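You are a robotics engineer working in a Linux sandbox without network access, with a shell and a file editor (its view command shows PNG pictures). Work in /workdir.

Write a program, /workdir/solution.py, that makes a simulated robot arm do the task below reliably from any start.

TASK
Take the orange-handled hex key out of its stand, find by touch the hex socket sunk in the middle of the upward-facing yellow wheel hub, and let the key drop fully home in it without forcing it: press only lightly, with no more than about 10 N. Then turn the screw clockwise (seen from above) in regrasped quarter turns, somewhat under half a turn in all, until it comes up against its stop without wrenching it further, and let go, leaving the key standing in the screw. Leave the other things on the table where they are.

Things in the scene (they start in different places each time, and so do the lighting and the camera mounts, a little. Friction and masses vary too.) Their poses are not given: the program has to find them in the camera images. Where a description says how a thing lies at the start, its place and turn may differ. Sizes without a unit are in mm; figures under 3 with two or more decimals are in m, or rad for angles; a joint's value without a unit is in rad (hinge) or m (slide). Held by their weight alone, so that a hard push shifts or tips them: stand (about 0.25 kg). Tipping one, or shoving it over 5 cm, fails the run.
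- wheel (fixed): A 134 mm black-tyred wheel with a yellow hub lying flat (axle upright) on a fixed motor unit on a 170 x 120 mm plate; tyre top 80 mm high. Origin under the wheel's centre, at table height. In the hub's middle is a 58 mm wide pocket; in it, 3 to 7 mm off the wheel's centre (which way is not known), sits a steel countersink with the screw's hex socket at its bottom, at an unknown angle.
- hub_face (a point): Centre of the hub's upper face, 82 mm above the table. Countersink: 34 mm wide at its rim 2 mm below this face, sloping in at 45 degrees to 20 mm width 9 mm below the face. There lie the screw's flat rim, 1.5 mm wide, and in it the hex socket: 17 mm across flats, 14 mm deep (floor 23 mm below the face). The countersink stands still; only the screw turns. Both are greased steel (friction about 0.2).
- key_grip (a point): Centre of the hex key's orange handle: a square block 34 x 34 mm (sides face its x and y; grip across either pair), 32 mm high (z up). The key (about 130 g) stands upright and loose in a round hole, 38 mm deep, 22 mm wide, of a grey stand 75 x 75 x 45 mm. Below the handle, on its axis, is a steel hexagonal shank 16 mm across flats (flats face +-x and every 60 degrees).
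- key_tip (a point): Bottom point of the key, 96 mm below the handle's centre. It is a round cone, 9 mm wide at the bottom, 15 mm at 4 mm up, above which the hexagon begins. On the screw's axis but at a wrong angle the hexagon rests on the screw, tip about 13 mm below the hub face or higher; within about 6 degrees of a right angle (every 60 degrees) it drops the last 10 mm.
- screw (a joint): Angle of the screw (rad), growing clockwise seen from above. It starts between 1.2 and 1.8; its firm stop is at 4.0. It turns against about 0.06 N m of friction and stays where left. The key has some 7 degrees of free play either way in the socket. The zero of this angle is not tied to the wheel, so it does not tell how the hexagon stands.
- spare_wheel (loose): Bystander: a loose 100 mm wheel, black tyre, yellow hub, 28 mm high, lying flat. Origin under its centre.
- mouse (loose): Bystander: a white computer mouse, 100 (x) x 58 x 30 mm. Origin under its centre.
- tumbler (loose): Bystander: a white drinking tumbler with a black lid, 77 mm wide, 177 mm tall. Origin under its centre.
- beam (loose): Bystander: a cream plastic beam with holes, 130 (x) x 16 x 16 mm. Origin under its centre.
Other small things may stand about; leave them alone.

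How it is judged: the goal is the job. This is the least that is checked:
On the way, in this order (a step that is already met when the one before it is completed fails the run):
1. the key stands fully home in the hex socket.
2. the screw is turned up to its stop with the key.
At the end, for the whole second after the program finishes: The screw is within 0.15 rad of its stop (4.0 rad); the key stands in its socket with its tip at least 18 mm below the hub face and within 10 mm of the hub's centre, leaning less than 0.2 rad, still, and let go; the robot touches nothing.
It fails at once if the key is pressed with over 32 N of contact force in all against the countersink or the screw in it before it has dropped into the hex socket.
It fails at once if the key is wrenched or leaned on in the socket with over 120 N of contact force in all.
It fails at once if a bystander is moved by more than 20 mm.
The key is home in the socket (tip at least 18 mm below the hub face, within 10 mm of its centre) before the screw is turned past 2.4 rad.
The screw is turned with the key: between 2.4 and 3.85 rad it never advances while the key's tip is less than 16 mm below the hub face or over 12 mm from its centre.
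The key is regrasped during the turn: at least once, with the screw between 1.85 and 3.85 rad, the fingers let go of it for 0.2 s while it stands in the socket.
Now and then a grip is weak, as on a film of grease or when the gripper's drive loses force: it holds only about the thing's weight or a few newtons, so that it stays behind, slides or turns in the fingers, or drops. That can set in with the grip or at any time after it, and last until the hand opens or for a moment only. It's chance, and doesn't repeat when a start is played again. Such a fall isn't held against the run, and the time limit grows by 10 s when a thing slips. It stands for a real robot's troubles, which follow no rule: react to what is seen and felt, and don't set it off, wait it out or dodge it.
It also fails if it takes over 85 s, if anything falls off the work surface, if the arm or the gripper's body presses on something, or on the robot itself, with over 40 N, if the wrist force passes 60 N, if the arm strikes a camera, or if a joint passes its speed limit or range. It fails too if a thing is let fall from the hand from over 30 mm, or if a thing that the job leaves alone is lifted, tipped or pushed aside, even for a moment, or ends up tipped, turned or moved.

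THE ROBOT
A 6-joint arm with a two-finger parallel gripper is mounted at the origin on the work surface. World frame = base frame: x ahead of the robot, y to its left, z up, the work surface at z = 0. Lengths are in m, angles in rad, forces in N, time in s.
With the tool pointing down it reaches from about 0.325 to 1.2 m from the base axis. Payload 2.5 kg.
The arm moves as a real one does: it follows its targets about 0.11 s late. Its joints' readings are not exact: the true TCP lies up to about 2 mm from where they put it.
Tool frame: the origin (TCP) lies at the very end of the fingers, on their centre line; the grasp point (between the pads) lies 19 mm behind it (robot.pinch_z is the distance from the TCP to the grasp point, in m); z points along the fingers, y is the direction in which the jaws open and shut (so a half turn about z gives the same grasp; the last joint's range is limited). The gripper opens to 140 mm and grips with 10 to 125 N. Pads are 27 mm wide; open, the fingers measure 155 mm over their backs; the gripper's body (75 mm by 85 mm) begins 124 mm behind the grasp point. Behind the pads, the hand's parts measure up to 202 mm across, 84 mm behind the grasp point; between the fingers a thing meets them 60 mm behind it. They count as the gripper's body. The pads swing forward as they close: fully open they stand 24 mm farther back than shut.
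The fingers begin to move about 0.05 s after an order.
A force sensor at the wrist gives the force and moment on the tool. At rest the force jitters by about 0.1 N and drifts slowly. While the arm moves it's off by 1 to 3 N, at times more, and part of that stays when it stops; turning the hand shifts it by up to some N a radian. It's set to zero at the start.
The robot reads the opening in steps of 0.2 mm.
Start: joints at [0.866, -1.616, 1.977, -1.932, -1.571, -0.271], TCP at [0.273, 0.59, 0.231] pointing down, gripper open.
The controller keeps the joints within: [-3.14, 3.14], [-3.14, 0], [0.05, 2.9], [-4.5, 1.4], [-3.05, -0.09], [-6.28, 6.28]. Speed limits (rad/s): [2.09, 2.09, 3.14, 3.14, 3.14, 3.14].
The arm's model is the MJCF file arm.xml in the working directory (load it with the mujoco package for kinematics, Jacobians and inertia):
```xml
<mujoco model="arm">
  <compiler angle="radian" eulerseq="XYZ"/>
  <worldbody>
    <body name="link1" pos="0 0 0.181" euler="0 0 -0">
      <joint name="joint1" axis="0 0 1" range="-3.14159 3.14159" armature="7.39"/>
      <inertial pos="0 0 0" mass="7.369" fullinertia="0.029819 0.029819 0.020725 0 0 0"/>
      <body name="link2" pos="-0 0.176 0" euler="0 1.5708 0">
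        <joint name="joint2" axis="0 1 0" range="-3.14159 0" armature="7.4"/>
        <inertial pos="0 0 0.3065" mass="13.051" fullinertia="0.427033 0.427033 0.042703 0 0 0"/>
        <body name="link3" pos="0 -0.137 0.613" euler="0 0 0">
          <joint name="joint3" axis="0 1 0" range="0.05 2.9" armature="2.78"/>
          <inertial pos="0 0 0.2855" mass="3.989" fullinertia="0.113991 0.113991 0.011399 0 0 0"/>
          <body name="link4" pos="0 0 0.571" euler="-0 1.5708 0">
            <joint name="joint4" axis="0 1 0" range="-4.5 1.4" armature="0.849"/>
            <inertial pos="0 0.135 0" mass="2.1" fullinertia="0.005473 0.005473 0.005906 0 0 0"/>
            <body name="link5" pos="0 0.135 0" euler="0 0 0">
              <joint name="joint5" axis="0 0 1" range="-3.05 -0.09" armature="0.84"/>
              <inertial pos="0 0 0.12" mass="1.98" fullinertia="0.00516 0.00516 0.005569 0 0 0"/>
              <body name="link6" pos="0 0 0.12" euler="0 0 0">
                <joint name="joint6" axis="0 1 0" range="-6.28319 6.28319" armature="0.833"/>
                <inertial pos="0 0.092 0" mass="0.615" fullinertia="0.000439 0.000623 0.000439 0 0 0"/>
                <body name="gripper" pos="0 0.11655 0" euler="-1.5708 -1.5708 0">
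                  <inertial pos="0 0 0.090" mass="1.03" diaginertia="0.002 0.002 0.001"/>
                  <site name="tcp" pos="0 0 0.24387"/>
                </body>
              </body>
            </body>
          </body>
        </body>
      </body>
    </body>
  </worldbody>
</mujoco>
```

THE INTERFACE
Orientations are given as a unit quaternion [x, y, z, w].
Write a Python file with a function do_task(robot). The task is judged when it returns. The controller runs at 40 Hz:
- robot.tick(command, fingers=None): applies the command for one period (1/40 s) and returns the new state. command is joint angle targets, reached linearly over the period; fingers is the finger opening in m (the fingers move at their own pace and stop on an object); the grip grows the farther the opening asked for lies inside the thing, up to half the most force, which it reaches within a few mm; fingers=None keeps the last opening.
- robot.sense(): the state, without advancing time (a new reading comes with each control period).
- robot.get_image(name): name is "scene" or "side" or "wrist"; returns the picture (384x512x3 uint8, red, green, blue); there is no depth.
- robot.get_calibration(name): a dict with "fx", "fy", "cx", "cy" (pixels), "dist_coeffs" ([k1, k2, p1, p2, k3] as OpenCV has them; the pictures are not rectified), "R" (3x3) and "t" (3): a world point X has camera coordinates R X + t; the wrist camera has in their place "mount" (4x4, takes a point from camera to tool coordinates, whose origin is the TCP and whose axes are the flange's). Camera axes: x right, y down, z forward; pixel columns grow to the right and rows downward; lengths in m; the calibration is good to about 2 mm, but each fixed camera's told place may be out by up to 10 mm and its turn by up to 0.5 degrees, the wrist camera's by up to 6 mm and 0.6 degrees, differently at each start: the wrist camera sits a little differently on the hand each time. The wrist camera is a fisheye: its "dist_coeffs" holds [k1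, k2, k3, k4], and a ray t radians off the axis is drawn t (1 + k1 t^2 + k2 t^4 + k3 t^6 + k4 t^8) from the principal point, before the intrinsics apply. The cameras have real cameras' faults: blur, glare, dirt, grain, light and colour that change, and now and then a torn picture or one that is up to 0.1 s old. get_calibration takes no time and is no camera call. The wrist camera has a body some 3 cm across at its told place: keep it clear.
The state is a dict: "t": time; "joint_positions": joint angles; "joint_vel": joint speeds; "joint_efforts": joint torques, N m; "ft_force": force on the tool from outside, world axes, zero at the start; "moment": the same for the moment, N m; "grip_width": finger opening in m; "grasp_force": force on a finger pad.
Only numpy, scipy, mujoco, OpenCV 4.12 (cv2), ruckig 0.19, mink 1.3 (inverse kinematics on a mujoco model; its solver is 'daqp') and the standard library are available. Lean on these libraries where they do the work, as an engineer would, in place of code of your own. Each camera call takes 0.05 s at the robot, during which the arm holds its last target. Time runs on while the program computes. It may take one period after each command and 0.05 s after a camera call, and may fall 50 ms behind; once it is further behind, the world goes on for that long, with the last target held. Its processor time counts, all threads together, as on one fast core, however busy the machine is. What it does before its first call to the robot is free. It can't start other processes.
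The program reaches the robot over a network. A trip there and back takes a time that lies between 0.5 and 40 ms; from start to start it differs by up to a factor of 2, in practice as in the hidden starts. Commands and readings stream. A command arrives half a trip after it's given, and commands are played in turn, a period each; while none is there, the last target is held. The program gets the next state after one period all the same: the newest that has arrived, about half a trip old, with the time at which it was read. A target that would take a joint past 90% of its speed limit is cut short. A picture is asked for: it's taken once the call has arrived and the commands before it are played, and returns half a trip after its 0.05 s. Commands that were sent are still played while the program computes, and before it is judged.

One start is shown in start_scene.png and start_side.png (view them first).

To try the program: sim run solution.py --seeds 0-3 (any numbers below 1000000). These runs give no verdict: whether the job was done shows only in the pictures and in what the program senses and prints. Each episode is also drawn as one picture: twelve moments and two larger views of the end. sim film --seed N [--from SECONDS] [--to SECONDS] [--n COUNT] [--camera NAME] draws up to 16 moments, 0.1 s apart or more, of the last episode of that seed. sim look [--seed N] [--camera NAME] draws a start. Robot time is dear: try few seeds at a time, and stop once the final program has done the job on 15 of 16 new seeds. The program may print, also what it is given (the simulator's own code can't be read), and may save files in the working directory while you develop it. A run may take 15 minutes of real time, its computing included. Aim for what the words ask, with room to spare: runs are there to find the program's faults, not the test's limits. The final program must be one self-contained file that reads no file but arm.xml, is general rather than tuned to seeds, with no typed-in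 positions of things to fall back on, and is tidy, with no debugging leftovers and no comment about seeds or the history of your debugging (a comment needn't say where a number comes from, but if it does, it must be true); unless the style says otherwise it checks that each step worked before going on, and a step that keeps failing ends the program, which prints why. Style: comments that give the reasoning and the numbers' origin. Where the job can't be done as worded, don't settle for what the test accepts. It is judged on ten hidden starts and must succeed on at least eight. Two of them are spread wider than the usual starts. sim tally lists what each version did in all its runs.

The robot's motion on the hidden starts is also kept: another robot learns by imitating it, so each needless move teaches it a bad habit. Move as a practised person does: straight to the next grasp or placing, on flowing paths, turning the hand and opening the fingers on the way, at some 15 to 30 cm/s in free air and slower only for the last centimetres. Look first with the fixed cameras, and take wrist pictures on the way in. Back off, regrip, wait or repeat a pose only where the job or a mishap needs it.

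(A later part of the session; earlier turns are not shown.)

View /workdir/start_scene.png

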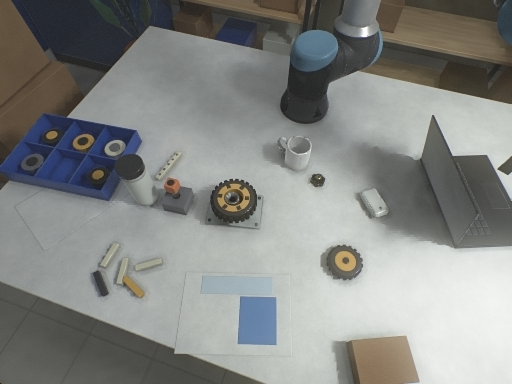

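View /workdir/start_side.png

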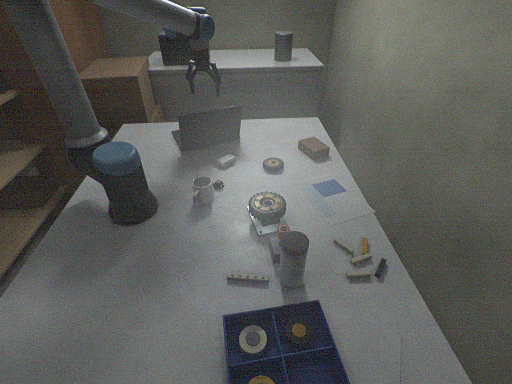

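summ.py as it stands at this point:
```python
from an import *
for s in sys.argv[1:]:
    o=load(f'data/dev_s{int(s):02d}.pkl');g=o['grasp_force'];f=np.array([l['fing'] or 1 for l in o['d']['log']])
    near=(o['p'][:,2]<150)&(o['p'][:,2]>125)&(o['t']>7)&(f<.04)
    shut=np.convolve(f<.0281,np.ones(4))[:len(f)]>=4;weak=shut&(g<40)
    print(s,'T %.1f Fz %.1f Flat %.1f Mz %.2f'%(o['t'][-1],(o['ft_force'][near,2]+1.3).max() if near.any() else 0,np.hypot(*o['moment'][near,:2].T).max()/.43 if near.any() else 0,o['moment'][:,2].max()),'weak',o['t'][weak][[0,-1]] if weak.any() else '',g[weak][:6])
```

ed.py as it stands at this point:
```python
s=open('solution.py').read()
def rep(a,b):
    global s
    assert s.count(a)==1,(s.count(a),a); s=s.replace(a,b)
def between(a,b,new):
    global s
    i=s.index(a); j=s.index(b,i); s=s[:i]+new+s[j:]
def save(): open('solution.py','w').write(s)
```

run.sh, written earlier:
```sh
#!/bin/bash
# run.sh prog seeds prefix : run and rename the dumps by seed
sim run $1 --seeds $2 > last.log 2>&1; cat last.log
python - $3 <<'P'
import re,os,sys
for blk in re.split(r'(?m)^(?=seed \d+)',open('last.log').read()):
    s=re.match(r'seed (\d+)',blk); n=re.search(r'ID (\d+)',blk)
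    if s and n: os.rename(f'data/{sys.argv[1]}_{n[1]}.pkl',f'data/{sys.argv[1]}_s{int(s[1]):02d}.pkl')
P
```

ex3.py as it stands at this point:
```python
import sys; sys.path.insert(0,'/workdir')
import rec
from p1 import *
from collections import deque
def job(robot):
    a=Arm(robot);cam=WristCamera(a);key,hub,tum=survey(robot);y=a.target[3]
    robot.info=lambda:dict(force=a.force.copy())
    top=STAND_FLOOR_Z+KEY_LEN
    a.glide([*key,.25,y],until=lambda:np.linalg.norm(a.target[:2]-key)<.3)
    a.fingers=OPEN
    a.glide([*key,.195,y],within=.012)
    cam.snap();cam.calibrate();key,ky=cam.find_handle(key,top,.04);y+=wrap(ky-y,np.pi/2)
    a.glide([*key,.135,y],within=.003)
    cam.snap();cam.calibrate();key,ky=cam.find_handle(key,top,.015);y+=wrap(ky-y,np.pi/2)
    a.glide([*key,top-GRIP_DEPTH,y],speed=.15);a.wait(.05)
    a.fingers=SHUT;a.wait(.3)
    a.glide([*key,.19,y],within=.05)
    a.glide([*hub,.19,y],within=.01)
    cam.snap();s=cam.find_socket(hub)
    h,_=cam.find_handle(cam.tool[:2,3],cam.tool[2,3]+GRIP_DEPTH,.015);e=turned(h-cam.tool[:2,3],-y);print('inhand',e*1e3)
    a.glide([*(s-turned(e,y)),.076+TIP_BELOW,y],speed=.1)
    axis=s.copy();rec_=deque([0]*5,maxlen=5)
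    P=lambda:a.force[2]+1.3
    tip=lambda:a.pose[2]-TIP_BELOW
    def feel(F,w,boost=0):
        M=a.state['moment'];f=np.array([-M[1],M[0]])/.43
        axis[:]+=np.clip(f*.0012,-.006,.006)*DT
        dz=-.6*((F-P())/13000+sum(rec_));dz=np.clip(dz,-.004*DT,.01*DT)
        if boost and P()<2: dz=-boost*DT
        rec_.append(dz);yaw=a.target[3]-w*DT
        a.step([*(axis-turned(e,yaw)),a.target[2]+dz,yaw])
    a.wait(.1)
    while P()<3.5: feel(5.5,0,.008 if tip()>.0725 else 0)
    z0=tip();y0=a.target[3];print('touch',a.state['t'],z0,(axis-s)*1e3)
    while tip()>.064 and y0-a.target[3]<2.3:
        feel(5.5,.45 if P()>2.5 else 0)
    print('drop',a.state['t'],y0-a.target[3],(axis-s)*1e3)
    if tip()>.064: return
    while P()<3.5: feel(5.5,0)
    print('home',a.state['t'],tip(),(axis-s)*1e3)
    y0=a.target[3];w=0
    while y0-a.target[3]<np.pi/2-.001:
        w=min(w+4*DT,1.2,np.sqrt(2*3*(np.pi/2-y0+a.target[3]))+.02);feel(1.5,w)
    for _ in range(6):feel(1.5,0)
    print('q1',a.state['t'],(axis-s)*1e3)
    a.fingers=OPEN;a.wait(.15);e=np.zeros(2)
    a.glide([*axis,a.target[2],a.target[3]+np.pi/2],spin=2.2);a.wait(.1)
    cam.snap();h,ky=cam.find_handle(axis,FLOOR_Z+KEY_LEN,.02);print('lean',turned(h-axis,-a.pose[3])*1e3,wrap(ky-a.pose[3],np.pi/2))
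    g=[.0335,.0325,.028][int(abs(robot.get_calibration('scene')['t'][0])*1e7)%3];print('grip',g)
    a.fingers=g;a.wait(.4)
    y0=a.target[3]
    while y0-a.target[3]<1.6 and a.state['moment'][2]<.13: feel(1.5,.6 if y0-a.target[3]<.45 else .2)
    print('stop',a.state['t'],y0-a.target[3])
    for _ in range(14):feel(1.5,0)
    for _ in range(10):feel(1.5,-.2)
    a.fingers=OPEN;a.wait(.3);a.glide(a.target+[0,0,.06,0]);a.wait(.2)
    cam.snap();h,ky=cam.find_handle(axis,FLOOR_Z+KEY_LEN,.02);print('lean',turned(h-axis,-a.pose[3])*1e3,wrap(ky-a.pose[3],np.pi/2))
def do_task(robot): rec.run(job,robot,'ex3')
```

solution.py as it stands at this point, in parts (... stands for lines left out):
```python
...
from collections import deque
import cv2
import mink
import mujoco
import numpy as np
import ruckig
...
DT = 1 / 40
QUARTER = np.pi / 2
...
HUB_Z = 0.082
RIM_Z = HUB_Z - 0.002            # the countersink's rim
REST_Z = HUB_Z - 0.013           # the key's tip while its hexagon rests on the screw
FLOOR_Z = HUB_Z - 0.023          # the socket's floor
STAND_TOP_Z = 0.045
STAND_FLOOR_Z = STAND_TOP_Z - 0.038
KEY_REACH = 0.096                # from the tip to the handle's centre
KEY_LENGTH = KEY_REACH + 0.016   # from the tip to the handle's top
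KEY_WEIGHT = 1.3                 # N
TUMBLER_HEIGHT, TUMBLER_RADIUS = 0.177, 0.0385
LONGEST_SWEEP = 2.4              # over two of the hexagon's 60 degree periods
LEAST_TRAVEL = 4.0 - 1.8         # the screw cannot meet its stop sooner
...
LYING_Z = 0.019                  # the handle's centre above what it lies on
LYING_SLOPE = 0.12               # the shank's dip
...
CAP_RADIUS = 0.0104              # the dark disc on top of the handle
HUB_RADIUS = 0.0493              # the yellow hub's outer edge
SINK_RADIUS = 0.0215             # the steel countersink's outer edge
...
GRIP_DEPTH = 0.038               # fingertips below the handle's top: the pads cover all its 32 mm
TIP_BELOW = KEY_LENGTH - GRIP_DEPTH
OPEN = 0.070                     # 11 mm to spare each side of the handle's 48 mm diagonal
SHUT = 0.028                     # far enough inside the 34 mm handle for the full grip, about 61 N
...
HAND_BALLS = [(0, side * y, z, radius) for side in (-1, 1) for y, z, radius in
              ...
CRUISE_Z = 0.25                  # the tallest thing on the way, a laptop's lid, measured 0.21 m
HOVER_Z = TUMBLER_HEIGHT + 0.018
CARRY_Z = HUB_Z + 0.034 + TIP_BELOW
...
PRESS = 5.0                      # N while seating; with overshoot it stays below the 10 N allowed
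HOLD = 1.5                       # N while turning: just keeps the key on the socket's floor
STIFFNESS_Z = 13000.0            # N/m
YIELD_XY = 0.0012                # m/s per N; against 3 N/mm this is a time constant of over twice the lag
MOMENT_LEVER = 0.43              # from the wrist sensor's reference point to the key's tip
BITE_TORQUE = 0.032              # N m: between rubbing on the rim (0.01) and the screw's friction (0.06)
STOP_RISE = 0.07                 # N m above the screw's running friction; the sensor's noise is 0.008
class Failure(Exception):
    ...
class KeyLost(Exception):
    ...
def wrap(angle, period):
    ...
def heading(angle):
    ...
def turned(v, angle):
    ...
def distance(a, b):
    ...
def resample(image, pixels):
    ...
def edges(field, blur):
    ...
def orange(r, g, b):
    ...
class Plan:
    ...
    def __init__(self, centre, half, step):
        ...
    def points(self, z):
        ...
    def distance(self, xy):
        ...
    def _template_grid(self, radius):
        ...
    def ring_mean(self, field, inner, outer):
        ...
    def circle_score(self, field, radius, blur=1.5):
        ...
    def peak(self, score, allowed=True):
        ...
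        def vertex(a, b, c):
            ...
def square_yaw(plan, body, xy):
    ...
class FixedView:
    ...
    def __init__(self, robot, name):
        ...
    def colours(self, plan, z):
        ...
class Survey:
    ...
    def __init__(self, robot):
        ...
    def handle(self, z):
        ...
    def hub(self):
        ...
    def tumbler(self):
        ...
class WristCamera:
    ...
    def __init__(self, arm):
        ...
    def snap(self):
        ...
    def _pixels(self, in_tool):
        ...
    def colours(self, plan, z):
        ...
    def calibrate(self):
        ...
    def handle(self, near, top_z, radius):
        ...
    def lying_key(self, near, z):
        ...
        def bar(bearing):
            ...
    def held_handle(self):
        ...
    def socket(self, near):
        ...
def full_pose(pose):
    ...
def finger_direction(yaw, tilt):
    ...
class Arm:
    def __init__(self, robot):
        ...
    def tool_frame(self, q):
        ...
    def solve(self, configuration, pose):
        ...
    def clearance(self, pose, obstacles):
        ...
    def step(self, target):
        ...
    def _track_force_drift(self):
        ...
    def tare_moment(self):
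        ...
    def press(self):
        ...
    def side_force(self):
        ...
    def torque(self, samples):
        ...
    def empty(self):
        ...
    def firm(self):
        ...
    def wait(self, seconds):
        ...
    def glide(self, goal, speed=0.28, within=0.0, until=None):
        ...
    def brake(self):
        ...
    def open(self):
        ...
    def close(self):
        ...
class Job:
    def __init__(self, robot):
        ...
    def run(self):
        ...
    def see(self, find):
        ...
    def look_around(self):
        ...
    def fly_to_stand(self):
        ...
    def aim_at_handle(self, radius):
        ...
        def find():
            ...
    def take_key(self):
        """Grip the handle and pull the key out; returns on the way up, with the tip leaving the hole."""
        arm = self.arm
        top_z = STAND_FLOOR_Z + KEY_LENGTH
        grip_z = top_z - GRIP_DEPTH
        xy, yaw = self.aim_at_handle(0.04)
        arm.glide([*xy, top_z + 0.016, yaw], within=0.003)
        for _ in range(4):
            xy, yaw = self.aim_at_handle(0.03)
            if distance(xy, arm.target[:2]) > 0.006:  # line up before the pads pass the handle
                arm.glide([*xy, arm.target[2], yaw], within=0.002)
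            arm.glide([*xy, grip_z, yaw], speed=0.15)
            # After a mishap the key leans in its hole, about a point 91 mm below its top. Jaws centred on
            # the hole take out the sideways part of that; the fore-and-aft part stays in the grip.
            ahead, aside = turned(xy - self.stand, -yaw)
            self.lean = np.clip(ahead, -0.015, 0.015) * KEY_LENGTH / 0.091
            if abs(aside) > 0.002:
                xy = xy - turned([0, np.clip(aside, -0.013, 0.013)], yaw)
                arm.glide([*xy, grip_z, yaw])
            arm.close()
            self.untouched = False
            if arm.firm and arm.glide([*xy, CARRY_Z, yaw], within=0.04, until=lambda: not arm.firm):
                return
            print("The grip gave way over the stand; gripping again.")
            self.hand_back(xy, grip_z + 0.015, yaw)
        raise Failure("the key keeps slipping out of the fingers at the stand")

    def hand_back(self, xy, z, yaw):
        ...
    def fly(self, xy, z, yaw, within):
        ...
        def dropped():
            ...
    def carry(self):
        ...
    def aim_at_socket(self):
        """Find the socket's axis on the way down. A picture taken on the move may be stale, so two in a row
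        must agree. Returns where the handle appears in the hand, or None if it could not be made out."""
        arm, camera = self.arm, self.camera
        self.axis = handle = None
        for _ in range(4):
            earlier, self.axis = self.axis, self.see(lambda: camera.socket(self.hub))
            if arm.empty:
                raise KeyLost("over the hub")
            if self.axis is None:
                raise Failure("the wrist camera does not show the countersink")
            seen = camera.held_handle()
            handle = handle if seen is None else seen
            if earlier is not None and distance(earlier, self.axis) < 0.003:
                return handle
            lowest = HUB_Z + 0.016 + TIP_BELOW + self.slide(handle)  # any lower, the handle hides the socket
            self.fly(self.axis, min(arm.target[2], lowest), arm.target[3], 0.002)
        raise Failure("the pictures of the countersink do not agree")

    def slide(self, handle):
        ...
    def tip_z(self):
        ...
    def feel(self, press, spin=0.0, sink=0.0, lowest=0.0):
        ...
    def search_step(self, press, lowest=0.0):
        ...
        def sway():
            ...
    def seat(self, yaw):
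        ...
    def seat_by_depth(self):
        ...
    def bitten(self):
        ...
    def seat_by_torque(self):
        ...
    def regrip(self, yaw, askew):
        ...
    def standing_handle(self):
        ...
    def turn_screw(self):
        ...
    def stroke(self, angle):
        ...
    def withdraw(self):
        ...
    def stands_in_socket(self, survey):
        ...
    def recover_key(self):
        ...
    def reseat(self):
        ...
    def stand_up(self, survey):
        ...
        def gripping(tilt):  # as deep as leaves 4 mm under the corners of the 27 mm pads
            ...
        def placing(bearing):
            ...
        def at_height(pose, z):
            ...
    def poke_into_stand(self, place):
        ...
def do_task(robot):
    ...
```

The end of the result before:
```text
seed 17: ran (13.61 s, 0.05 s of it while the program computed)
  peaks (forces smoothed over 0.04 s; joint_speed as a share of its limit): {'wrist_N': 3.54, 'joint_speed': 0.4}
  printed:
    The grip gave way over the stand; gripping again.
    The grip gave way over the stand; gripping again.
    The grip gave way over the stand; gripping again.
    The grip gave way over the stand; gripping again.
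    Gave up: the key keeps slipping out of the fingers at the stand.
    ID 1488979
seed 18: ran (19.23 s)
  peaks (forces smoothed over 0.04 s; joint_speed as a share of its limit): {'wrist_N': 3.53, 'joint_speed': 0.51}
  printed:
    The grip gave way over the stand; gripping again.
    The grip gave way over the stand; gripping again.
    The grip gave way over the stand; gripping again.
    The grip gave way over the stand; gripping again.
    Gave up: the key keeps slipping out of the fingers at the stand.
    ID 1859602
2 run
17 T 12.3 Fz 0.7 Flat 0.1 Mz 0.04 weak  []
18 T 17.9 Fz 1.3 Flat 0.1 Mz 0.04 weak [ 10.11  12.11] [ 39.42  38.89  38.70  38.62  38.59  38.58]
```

```bash
cd /workdir; sed -i "s/^def do_task.*/def hook(r,f):\n    if st['weak']==1 and f>.05: st['weak']=2\n    return f\ndef do_task(robot): rec.run(S.do_task,robot,'dev',hook)/" devmisc.py; ./run.sh devmisc.py 17-18 dev | grep -v drawn; python summ.py 17 18
```

```text
seed 17: ran (32.81 s)
  peaks (forces smoothed over 0.04 s; joint_speed as a share of its limit): {'wrist_N': 4.45, 'joint_speed': 0.69}
  printed:
    The grip gave way over the stand; gripping again.
      take_key 3.4-10.0 yaw 1.20 tip 51.5 -> None  [0. 0.]
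      aim_at_socket 11.4-11.9 yaw 1.20 tip 107.1 -> [ 0.0005 -0.0002] [620.1  22.5] [0. 0.]
      seat_by_depth 12.5-17.8 yaw 0.35 tip 59.5 -> True [619.3  21.6] [0.2 0. ]
    The key was lost (test).
      recover_key 17.8-19.8 yaw 0.35 tip 123.9 -> True [619.3  21.6] [0.2 0. ]
      regrip 19.9-21.3 yaw 0.34 tip 59.3 -> None [619.9  22.6] [0. 0.]
      seat_by_torque 21.3-23.2 yaw 0.16 tip 58.7 -> True [620.8  21.5] [0. 0.]
      regrip 23.2-24.0 yaw 0.16 tip 59.3 -> None [620.8  21.5] [0. 0.]
      reseat 19.8-24.0 yaw 0.16 tip 59.3 -> None [620.8  21.5] [0. 0.]
      stroke 24.0-25.7 yaw -1.46 tip 59.4 -> done [620.   20.6] [0. 0.]
      regrip 25.7-27.7 yaw 0.11 tip 59.4 -> None [620.   20.6] [0. 0.]
      stroke 27.7-30.5 yaw -0.74 tip 59.4 -> stop [619.4  21.1] [0. 0.]
    Done: the stop was felt after about 2.7 rad and the key stands in the screw.
    ID 1488979
seed 18: ran (40.44 s, 0.06 s of it while the program computed)
  peaks (forces smoothed over 0.04 s; joint_speed as a share of its limit): {'wrist_N': 7.95, 'joint_speed': 0.69}
  printed:
    The grip gave way over the stand; gripping again.
    The grip gave way over the stand; gripping again.
      take_key 3.6-13.2 yaw 1.85 tip 53.5 -> None  [0. 0.]
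      aim_at_socket 15.3-15.7 yaw 1.85 tip 105.0 -> [0.0001 0.0004] [571.1 116.6] [0. 0.]
      seat_by_depth 16.3-22.6 yaw 0.75 tip 59.4 -> True [571.4 114.8] [-0.3 -0.3]
    The key was lost (test).
      recover_key 22.6-24.6 yaw 0.75 tip 123.5 -> True [571.4 114.8] [-0.3 -0.3]
      regrip 24.9-26.3 yaw 0.74 tip 59.3 -> None [571.6 116.7] [0. 0.]
      seat_by_torque 26.3-28.2 yaw 0.62 tip 59.3 -> True [571.4 116.7] [0. 0.]
      regrip 28.2-28.9 yaw 0.62 tip 59.4 -> None [571.4 116.7] [0. 0.]
      reseat 24.6-28.9 yaw 0.62 tip 59.4 -> None [571.4 116.7] [0. 0.]
      stroke 28.9-29.0 yaw 0.59 tip 59.4 -> slipped [571.5 116.6] [0. 0.]
    The turn was cut short (slipped); gripping again.
      regrip 29.0-29.7 yaw 0.59 tip 59.4 -> None [571.5 116.6] [0. 0.]
      stroke 29.7-31.4 yaw -0.97 tip 59.4 -> done [572.6 115.2] [0. 0.]
      regrip 31.4-33.3 yaw 0.60 tip 59.4 -> None [572.6 115.2] [0. 0.]
      stroke 33.3-34.9 yaw -0.02 tip 59.4 -> slipped [572.4 114.9] [0. 0.]
    The turn was cut short (slipped); gripping again.
      regrip 34.9-36.1 yaw 0.05 tip 59.4 -> None [572.4 114.9] [0. 0.]
      stroke 36.1-38.1 yaw -0.40 tip 59.4 -> stop [572.2 114.5] [0. 0.]
    Done: the stop was felt after about 2.9 rad and the key stands in the screw.
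    ID 1859602
2 run
17 T 31.4 Fz 6.5 Flat 3.6 Mz 0.23 weak [ 21.73  23.21] [ 37.92  36.98  36.64  36.52  36.49  36.47]
18 T 39.0 Fz 8.6 Flat 6.1 Mz 0.20 weak [  5.97  34.86] [ 37.55  36.12  35.59  35.39  35.31  35.28]
```

```bash
cd /workdir; python - <<'E'
from ed import *
rep("        for _ in range(4):\n            xy, yaw = self.aim_at_handle(0.03)","        for _ in range(6):\n            xy, yaw = self.aim_at_handle(0.03)")
save()
E
sim run solution.py --seeds 2000-2007 | tee f1.log
```

```text
seed 2000: ran (22.02 s)
  peaks (forces smoothed over 0.04 s; joint_speed as a share of its limit): {'wrist_N': 4.26, 'joint_speed': 0.69}
  printed:
    Done: the stop was felt after about 2.7 rad and the key stands in the screw.
seed 2001: ran (22.77 s)
  peaks (forces smoothed over 0.04 s; joint_speed as a share of its limit): {'wrist_N': 4.36, 'joint_speed': 0.69}
  printed:
    Done: the stop was felt after about 2.8 rad and the key stands in the screw.
seed 2002: ran (21.14 s)
  peaks (forces smoothed over 0.04 s; joint_speed as a share of its limit): {'wrist_N': 4.37, 'joint_speed': 0.69}
  printed:
    Done: the stop was felt after about 2.4 rad and the key stands in the screw.
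seed 2003: ran (22.43 s)
  peaks (forces smoothed over 0.04 s; joint_speed as a share of its limit): {'wrist_N': 3.93, 'joint_speed': 0.69}
  printed:
    Done: the stop was felt after about 2.8 rad and the key stands in the screw.
seed 2004: ran (21.57 s)
  peaks (forces smoothed over 0.04 s; joint_speed as a share of its limit): {'wrist_N': 5.01, 'joint_speed': 0.69}
  printed:
    Done: the stop was felt after about 2.9 rad and the key stands in the screw.
seed 2005: ran (23.02 s)
  peaks (forces smoothed over 0.04 s; joint_speed as a share of its limit): {'wrist_N': 4.28, 'joint_speed': 0.69}
  printed:
    Done: the stop was felt after about 3.0 rad and the key stands in the screw.
seed 2006: ran (22.06 s)
  peaks (forces smoothed over 0.04 s; joint_speed as a share of its limit): {'wrist_N': 4.42, 'joint_speed': 0.69}
  printed:
    Done: the stop was felt after about 2.4 rad and the key stands in the screw.
seed 2007: ran (23.66 s)
  peaks (forces smoothed over 0.04 s; joint_speed as a share of its limit): {'wrist_N': 5.03, 'joint_speed': 0.69}
  printed:
    The turn was cut short (slipped); gripping again.
    Done: the stop was felt after about 2.6 rad and the key stands in the screw.
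seed 2000 drawn, picture: /workdir/pics/film_88_2000.png
seed 2001 drawn, picture: /workdir/pics/film_88_2001.png
seed 2002 drawn, picture: /workdir/pics/film_88_2002.png
seed 2003 drawn, picture: /workdir/pics/film_88_2003.png
seed 2004 drawn, picture: /workdir/pics/film_88_2004.png
seed 2005 drawn, picture: /workdir/pics/film_88_2005.png
seed 2006 drawn, picture: /workdir/pics/film_88_2006.png
seed 2007 drawn, picture: /workdir/pics/film_88_2007.png
8 run
```

```bash
cd /workdir; sim run solution.py --seeds 2008-2015 | tee f2.log; python - <<'E'
import re,cv2,numpy as np
F=re.findall(r'picture: (\S+)',open('f1.log').read()+open('f2.log').read())
I=[cv2.imread(f) for f in F]
for k,fn in ((0,'m1.png'),(8,'m2.png')):
    T=[np.hstack([cv2.resize(i[:225,:300],(340,255)),cv2.resize(i[450:675,900:],(340,255)),cv2.resize(i[675:,:600],(340,255))]) for i in I[k:k+8]]
    cv2.imwrite(fn,np.vstack([np.hstack(T[j:j+2]) for j in range(0,8,2)]))
E
```

View /workdir/m1.png

View /workdir/m2.png

```text
seed 2008: ran (24.01 s)
  peaks (forces smoothed over 0.04 s; joint_speed as a share of its limit): {'wrist_N': 4.37, 'joint_speed': 0.69}
  printed:
    Done: the stop was felt after about 3.0 rad and the key stands in the screw.
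seed 2009: ran (22.23 s)
  peaks (forces smoothed over 0.04 s; joint_speed as a share of its limit): {'wrist_N': 4.58, 'joint_speed': 0.69}
  printed:
    Done: the stop was felt after about 2.5 rad and the key stands in the screw.
seed 2010: ran (25.56 s)
  peaks (forces smoothed over 0.04 s; joint_speed as a share of its limit): {'wrist_N': 7.33, 'joint_speed': 0.69}
  printed:
    Done: the stop was felt after about 2.9 rad and the key stands in the screw.
seed 2011: ran (24.23 s)
  peaks (forces smoothed over 0.04 s; joint_speed as a share of its limit): {'wrist_N': 5.3, 'joint_speed': 0.69}
  printed:
    Done: the stop was felt after about 2.9 rad and the key stands in the screw.
seed 2012: ran (23.87 s)
  peaks (forces smoothed over 0.04 s; joint_speed as a share of its limit): {'wrist_N': 4.58, 'joint_speed': 0.69}
  printed:
    Done: the stop was felt after about 2.9 rad and the key stands in the screw.
seed 2013: ran (21.03 s)
  peaks (forces smoothed over 0.04 s; joint_speed as a share of its limit): {'wrist_N': 7.19, 'joint_speed': 0.69}
  printed:
    Done: the stop was felt after about 2.4 rad and the key stands in the screw.
seed 2014: ran (27.45 s)
  peaks (forces smoothed over 0.04 s; joint_speed as a share of its limit): {'wrist_N': 8.64, 'joint_speed': 0.69}
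  printed:
    The key may have moved in the fingers; feeling for the screw's friction.
    Done: the stop was felt after about 2.8 rad and the key stands in the screw.
seed 2015: ran (22.42 s)
  peaks (forces smoothed over 0.04 s; joint_speed as a share of its limit): {'wrist_N': 5.61, 'joint_speed': 0.69}
  printed:
    Done: the stop was felt after about 2.8 rad and the key stands in the screw.
seed 2008 drawn, picture: /workdir/pics/film_96_2008.png
seed 2009 drawn, picture: /workdir/pics/film_96_2009.png
seed 2010 drawn, picture: /workdir/pics/film_96_2010.png
seed 2011 drawn, picture: /workdir/pics/film_96_2011.png
seed 2012 drawn, picture: /workdir/pics/film_96_2012.png
seed 2013 drawn, picture: /workdir/pics/film_96_2013.png
seed 2014 drawn, picture: /workdir/pics/film_96_2014.png
seed 2015 drawn, picture: /workdir/pics/film_96_2015.png
8 run
```

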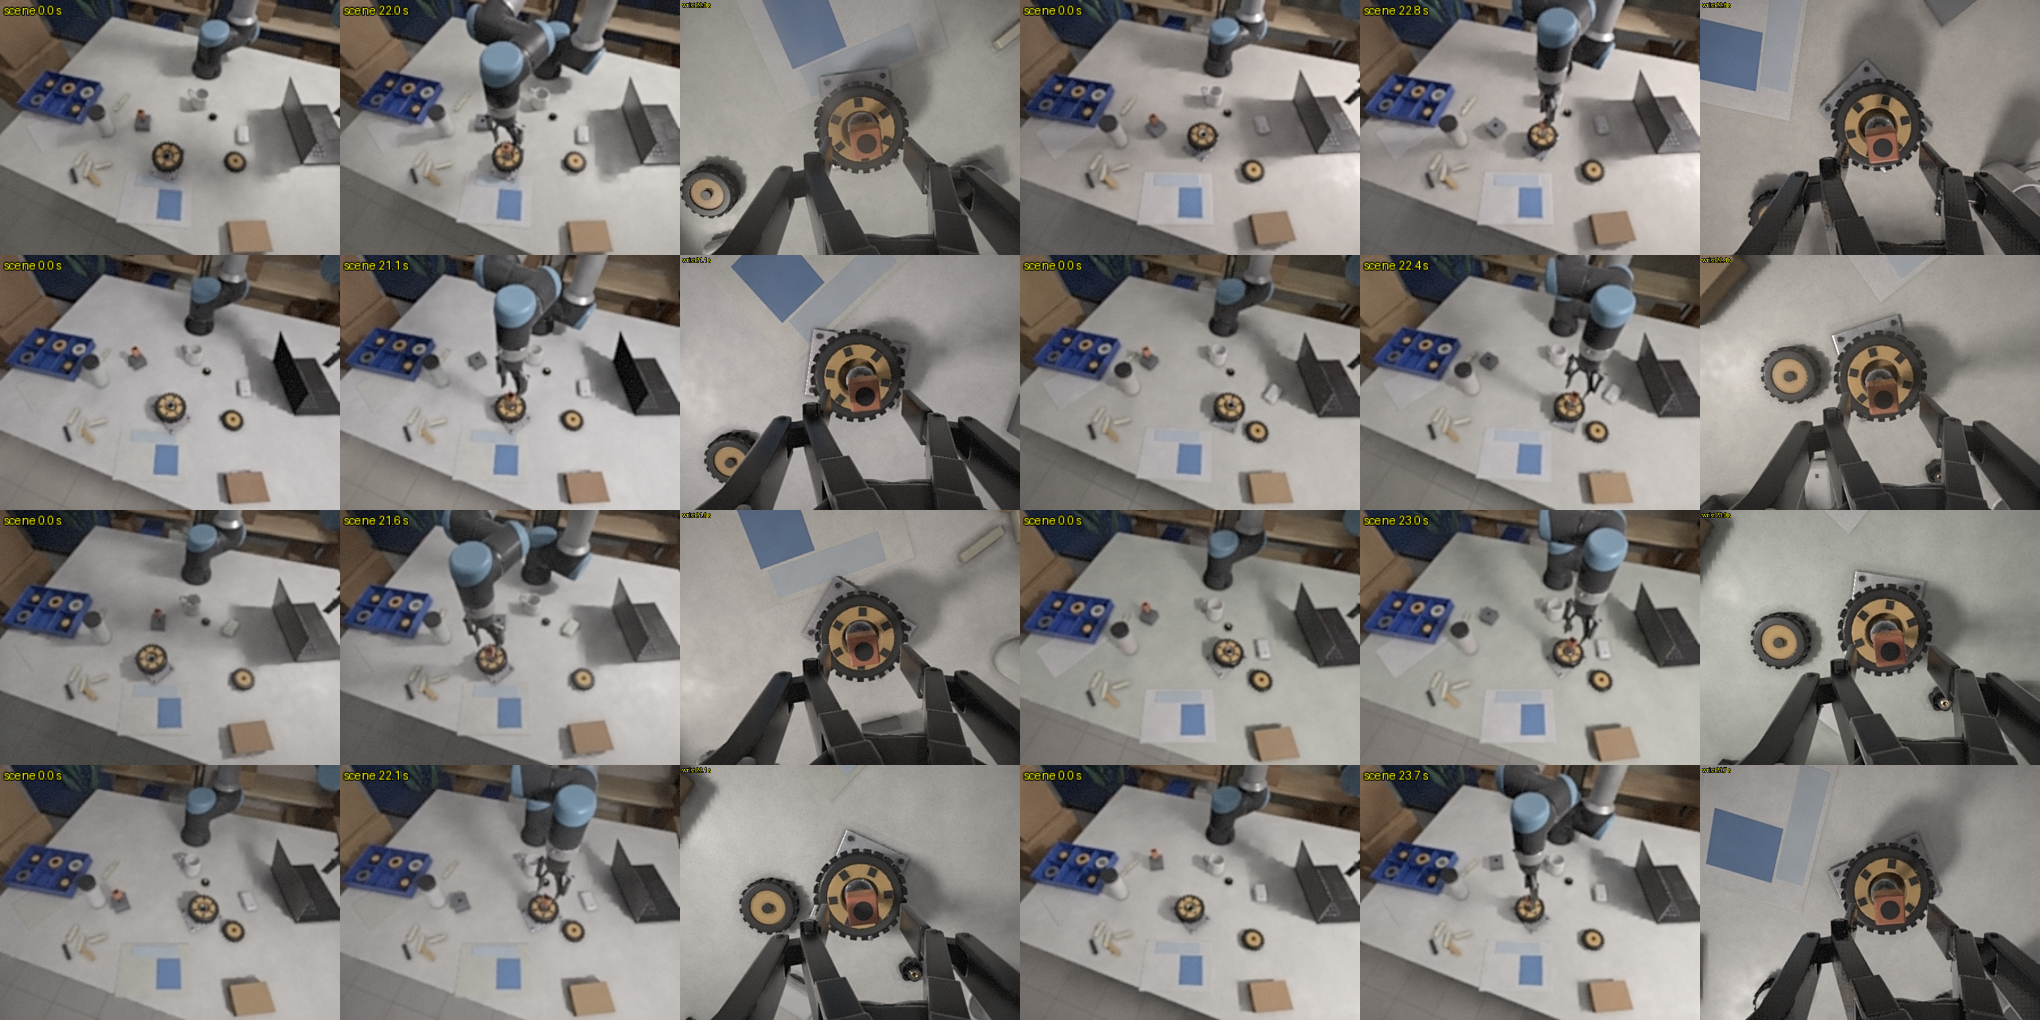

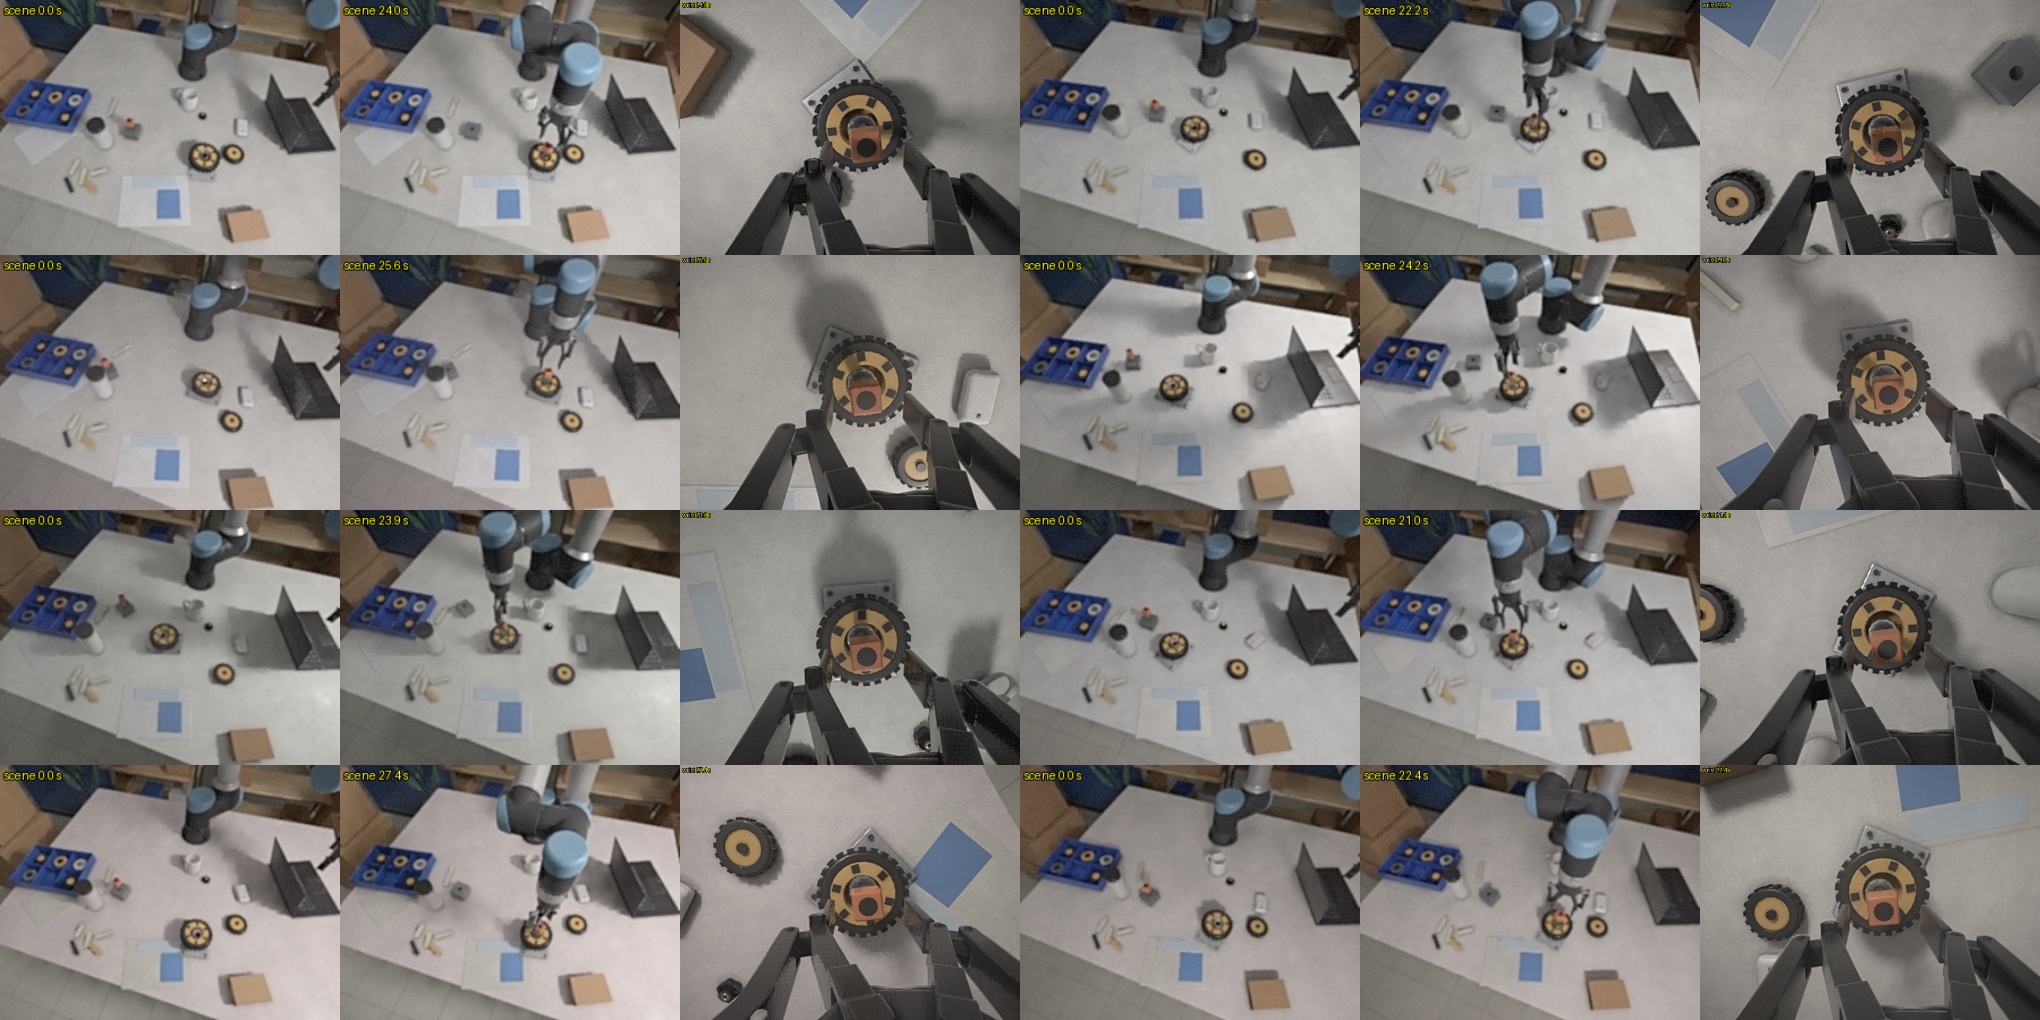

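```bash
cd /workdir; mkdir -p scratch; for f in *.py *.log *.sh m?.png data; do [ "$f" != solution.py ] && mv "$f" scratch/; done; rm -rf __pycache__; ls; grep -niE "seed|debug|todo|open\(\"" solution.py; wc -l solution.py; sim tally | tail -15
```

```text
arm.xml
pics
scratch
solution.py
start_scene.png
start_side.png
1007 solution.py
versions 1-1: 14 runs
version 2, grab.py: 24 runs, on seeds 0-23; peak wrist force 0 N, highest fall 0 mm, largest shift of a thing to be left alone 0 mm
version 3, ex1.py: 3 runs, on seeds 0-2; peak wrist force 4 N, highest fall 0 mm, largest shift of a thing to be left alone 0 mm
version 4, ex2.py: 3 runs, on seeds 3-5; peak wrist force 7 N, highest fall 0 mm, largest shift of a thing to be left alone 0 mm
version 5, ex3.py: 4 runs, on seeds 4-7; peak wrist force 6 N, highest fall 0 mm, largest shift of a thing to be left alone 0 mm
version 6, dev.py: 8 runs, on seeds 0-7; peak wrist force 9 N, highest fall 118 mm, largest shift of a thing to be left alone 0 mm
version 7, devweak.py: 4 runs, on seeds 8-11; peak wrist force 8 N, highest fall 0 mm, largest shift of a thing to be left alone 0 mm
version 8, devdrop.py: 4 runs, on seeds 12-15; peak wrist force 56 N, highest fall 96 mm, largest shift of a thing to be left alone 0 mm
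version 9, devdrop.py: 4 runs, on seeds 13-16; peak wrist force 11 N, highest fall 95 mm, largest shift of a thing to be left alone 0 mm
version 10, dev.py: 8 runs, on seeds 100-107; peak wrist force 5 N, highest fall 6 mm, largest shift of a thing to be left alone 0 mm
version 11, devmisc.py: 2 runs, on seeds 17-18; peak wrist force 4 N, highest fall 8 mm, largest shift of a thing to be left alone 0 mm
version 12, devmisc.py: 2 runs, on seeds 17-18; peak wrist force 8 N, highest fall 8 mm, largest shift of a thing to be left alone 0 mm
version 13, solution.py as it stands: 16 runs, on seeds 2000-2015; peak wrist force 9 N, highest fall 0 mm, largest shift of a thing to be left alone 0 mm
```

```bash
cd /workdir; grep -oE "^\s*(def|class) \w+" solution.py | sort | uniq -d; sed -n 1,75p solution.py
```

```text
    def __init__
    def colours
    def handle
"""Take the hex key from its stand, seat it in the hub's screw by touch, and turn the screw to its stop.

The fixed cameras place things to about 15 mm, the wrist camera to about 1 mm on the way in, and
touch does the rest. Lengths are in m, angles in rad. Yaw grows anticlockwise seen from above, so
the screw is driven by lowering it.
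"""
from collections import deque

import cv2
import mink
import mujoco
import numpy as np
import ruckig

cv2.setNumThreads(1)  # the processor time of all threads counts

DT = 1 / 40
QUARTER = np.pi / 2

# From the task's description.
HUB_Z = 0.082
RIM_Z = HUB_Z - 0.002            # the countersink's rim
REST_Z = HUB_Z - 0.013           # the key's tip while its hexagon rests on the screw
FLOOR_Z = HUB_Z - 0.023          # the socket's floor
STAND_TOP_Z = 0.045
STAND_FLOOR_Z = STAND_TOP_Z - 0.038
KEY_REACH = 0.096                # from the tip to the handle's centre
KEY_LENGTH = KEY_REACH + 0.016   # from the tip to the handle's top
KEY_WEIGHT = 1.3                 # N
TUMBLER_HEIGHT, TUMBLER_RADIUS = 0.177, 0.0385
LONGEST_SWEEP = 2.4              # over two of the hexagon's 60 degree periods
LEAST_TRAVEL = 4.0 - 1.8         # the screw cannot meet its stop sooner

# A fallen key rests on an edge of its handle and on its shank's end, 17 and 8 mm from its axis.
LYING_Z = 0.019                  # the handle's centre above what it lies on
LYING_SLOPE = 0.12               # the shank's dip

# Radii measured in wrist pictures.
CAP_RADIUS = 0.0104              # the dark disc on top of the handle
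HUB_RADIUS = 0.0493              # the yellow hub's outer edge
SINK_RADIUS = 0.0215             # the steel countersink's outer edge

# The grip.
GRIP_DEPTH = 0.038               # fingertips below the handle's top: the pads cover all its 32 mm
TIP_BELOW = KEY_LENGTH - GRIP_DEPTH
OPEN = 0.070                     # 11 mm to spare each side of the handle's 48 mm diagonal
SHUT = 0.028                     # far enough inside the 34 mm handle for the full grip, about 61 N

# The hand at OPEN as balls (x, y, z, radius) in the tool frame: pads, knuckles, body and camera.
HAND_BALLS = [(0, side * y, z, radius) for side in (-1, 1) for y, z, radius in
              ((0.035, -0.02, 0.013), (0.045, -0.07, 0.02), (0.055, -0.11, 0.025))]
HAND_BALLS += [(0, 0, -0.17, 0.05), (0, 0, -0.26, 0.055), (0.069, -0.019, -0.224, 0.025)]

# Heights of the fingertips in free air.
CRUISE_Z = 0.25                  # the tallest thing on the way, a laptop's lid, measured 0.21 m
HOVER_Z = TUMBLER_HEIGHT + 0.018
CARRY_Z = HUB_Z + 0.034 + TIP_BELOW

# Touch. The stiffnesses and the lever were measured with the key resting on the screw.
PRESS = 5.0                      # N while seating; with overshoot it stays below the 10 N allowed
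HOLD = 1.5                       # N while turning: just keeps the key on the socket's floor
STIFFNESS_Z = 13000.0            # N/m
YIELD_XY = 0.0012                # m/s per N; against 3 N/mm this is a time constant of over twice the lag
MOMENT_LEVER = 0.43              # from the wrist sensor's reference point to the key's tip
BITE_TORQUE = 0.032              # N m: between rubbing on the rim (0.01) and the screw's friction (0.06)
STOP_RISE = 0.07                 # N m above the screw's running friction; the sensor's noise is 0.008


class Failure(Exception):
    """A step could not be done; the text says why."""


class KeyLost(Exception):
    """The key is no longer in the hand or where it was put."""
```

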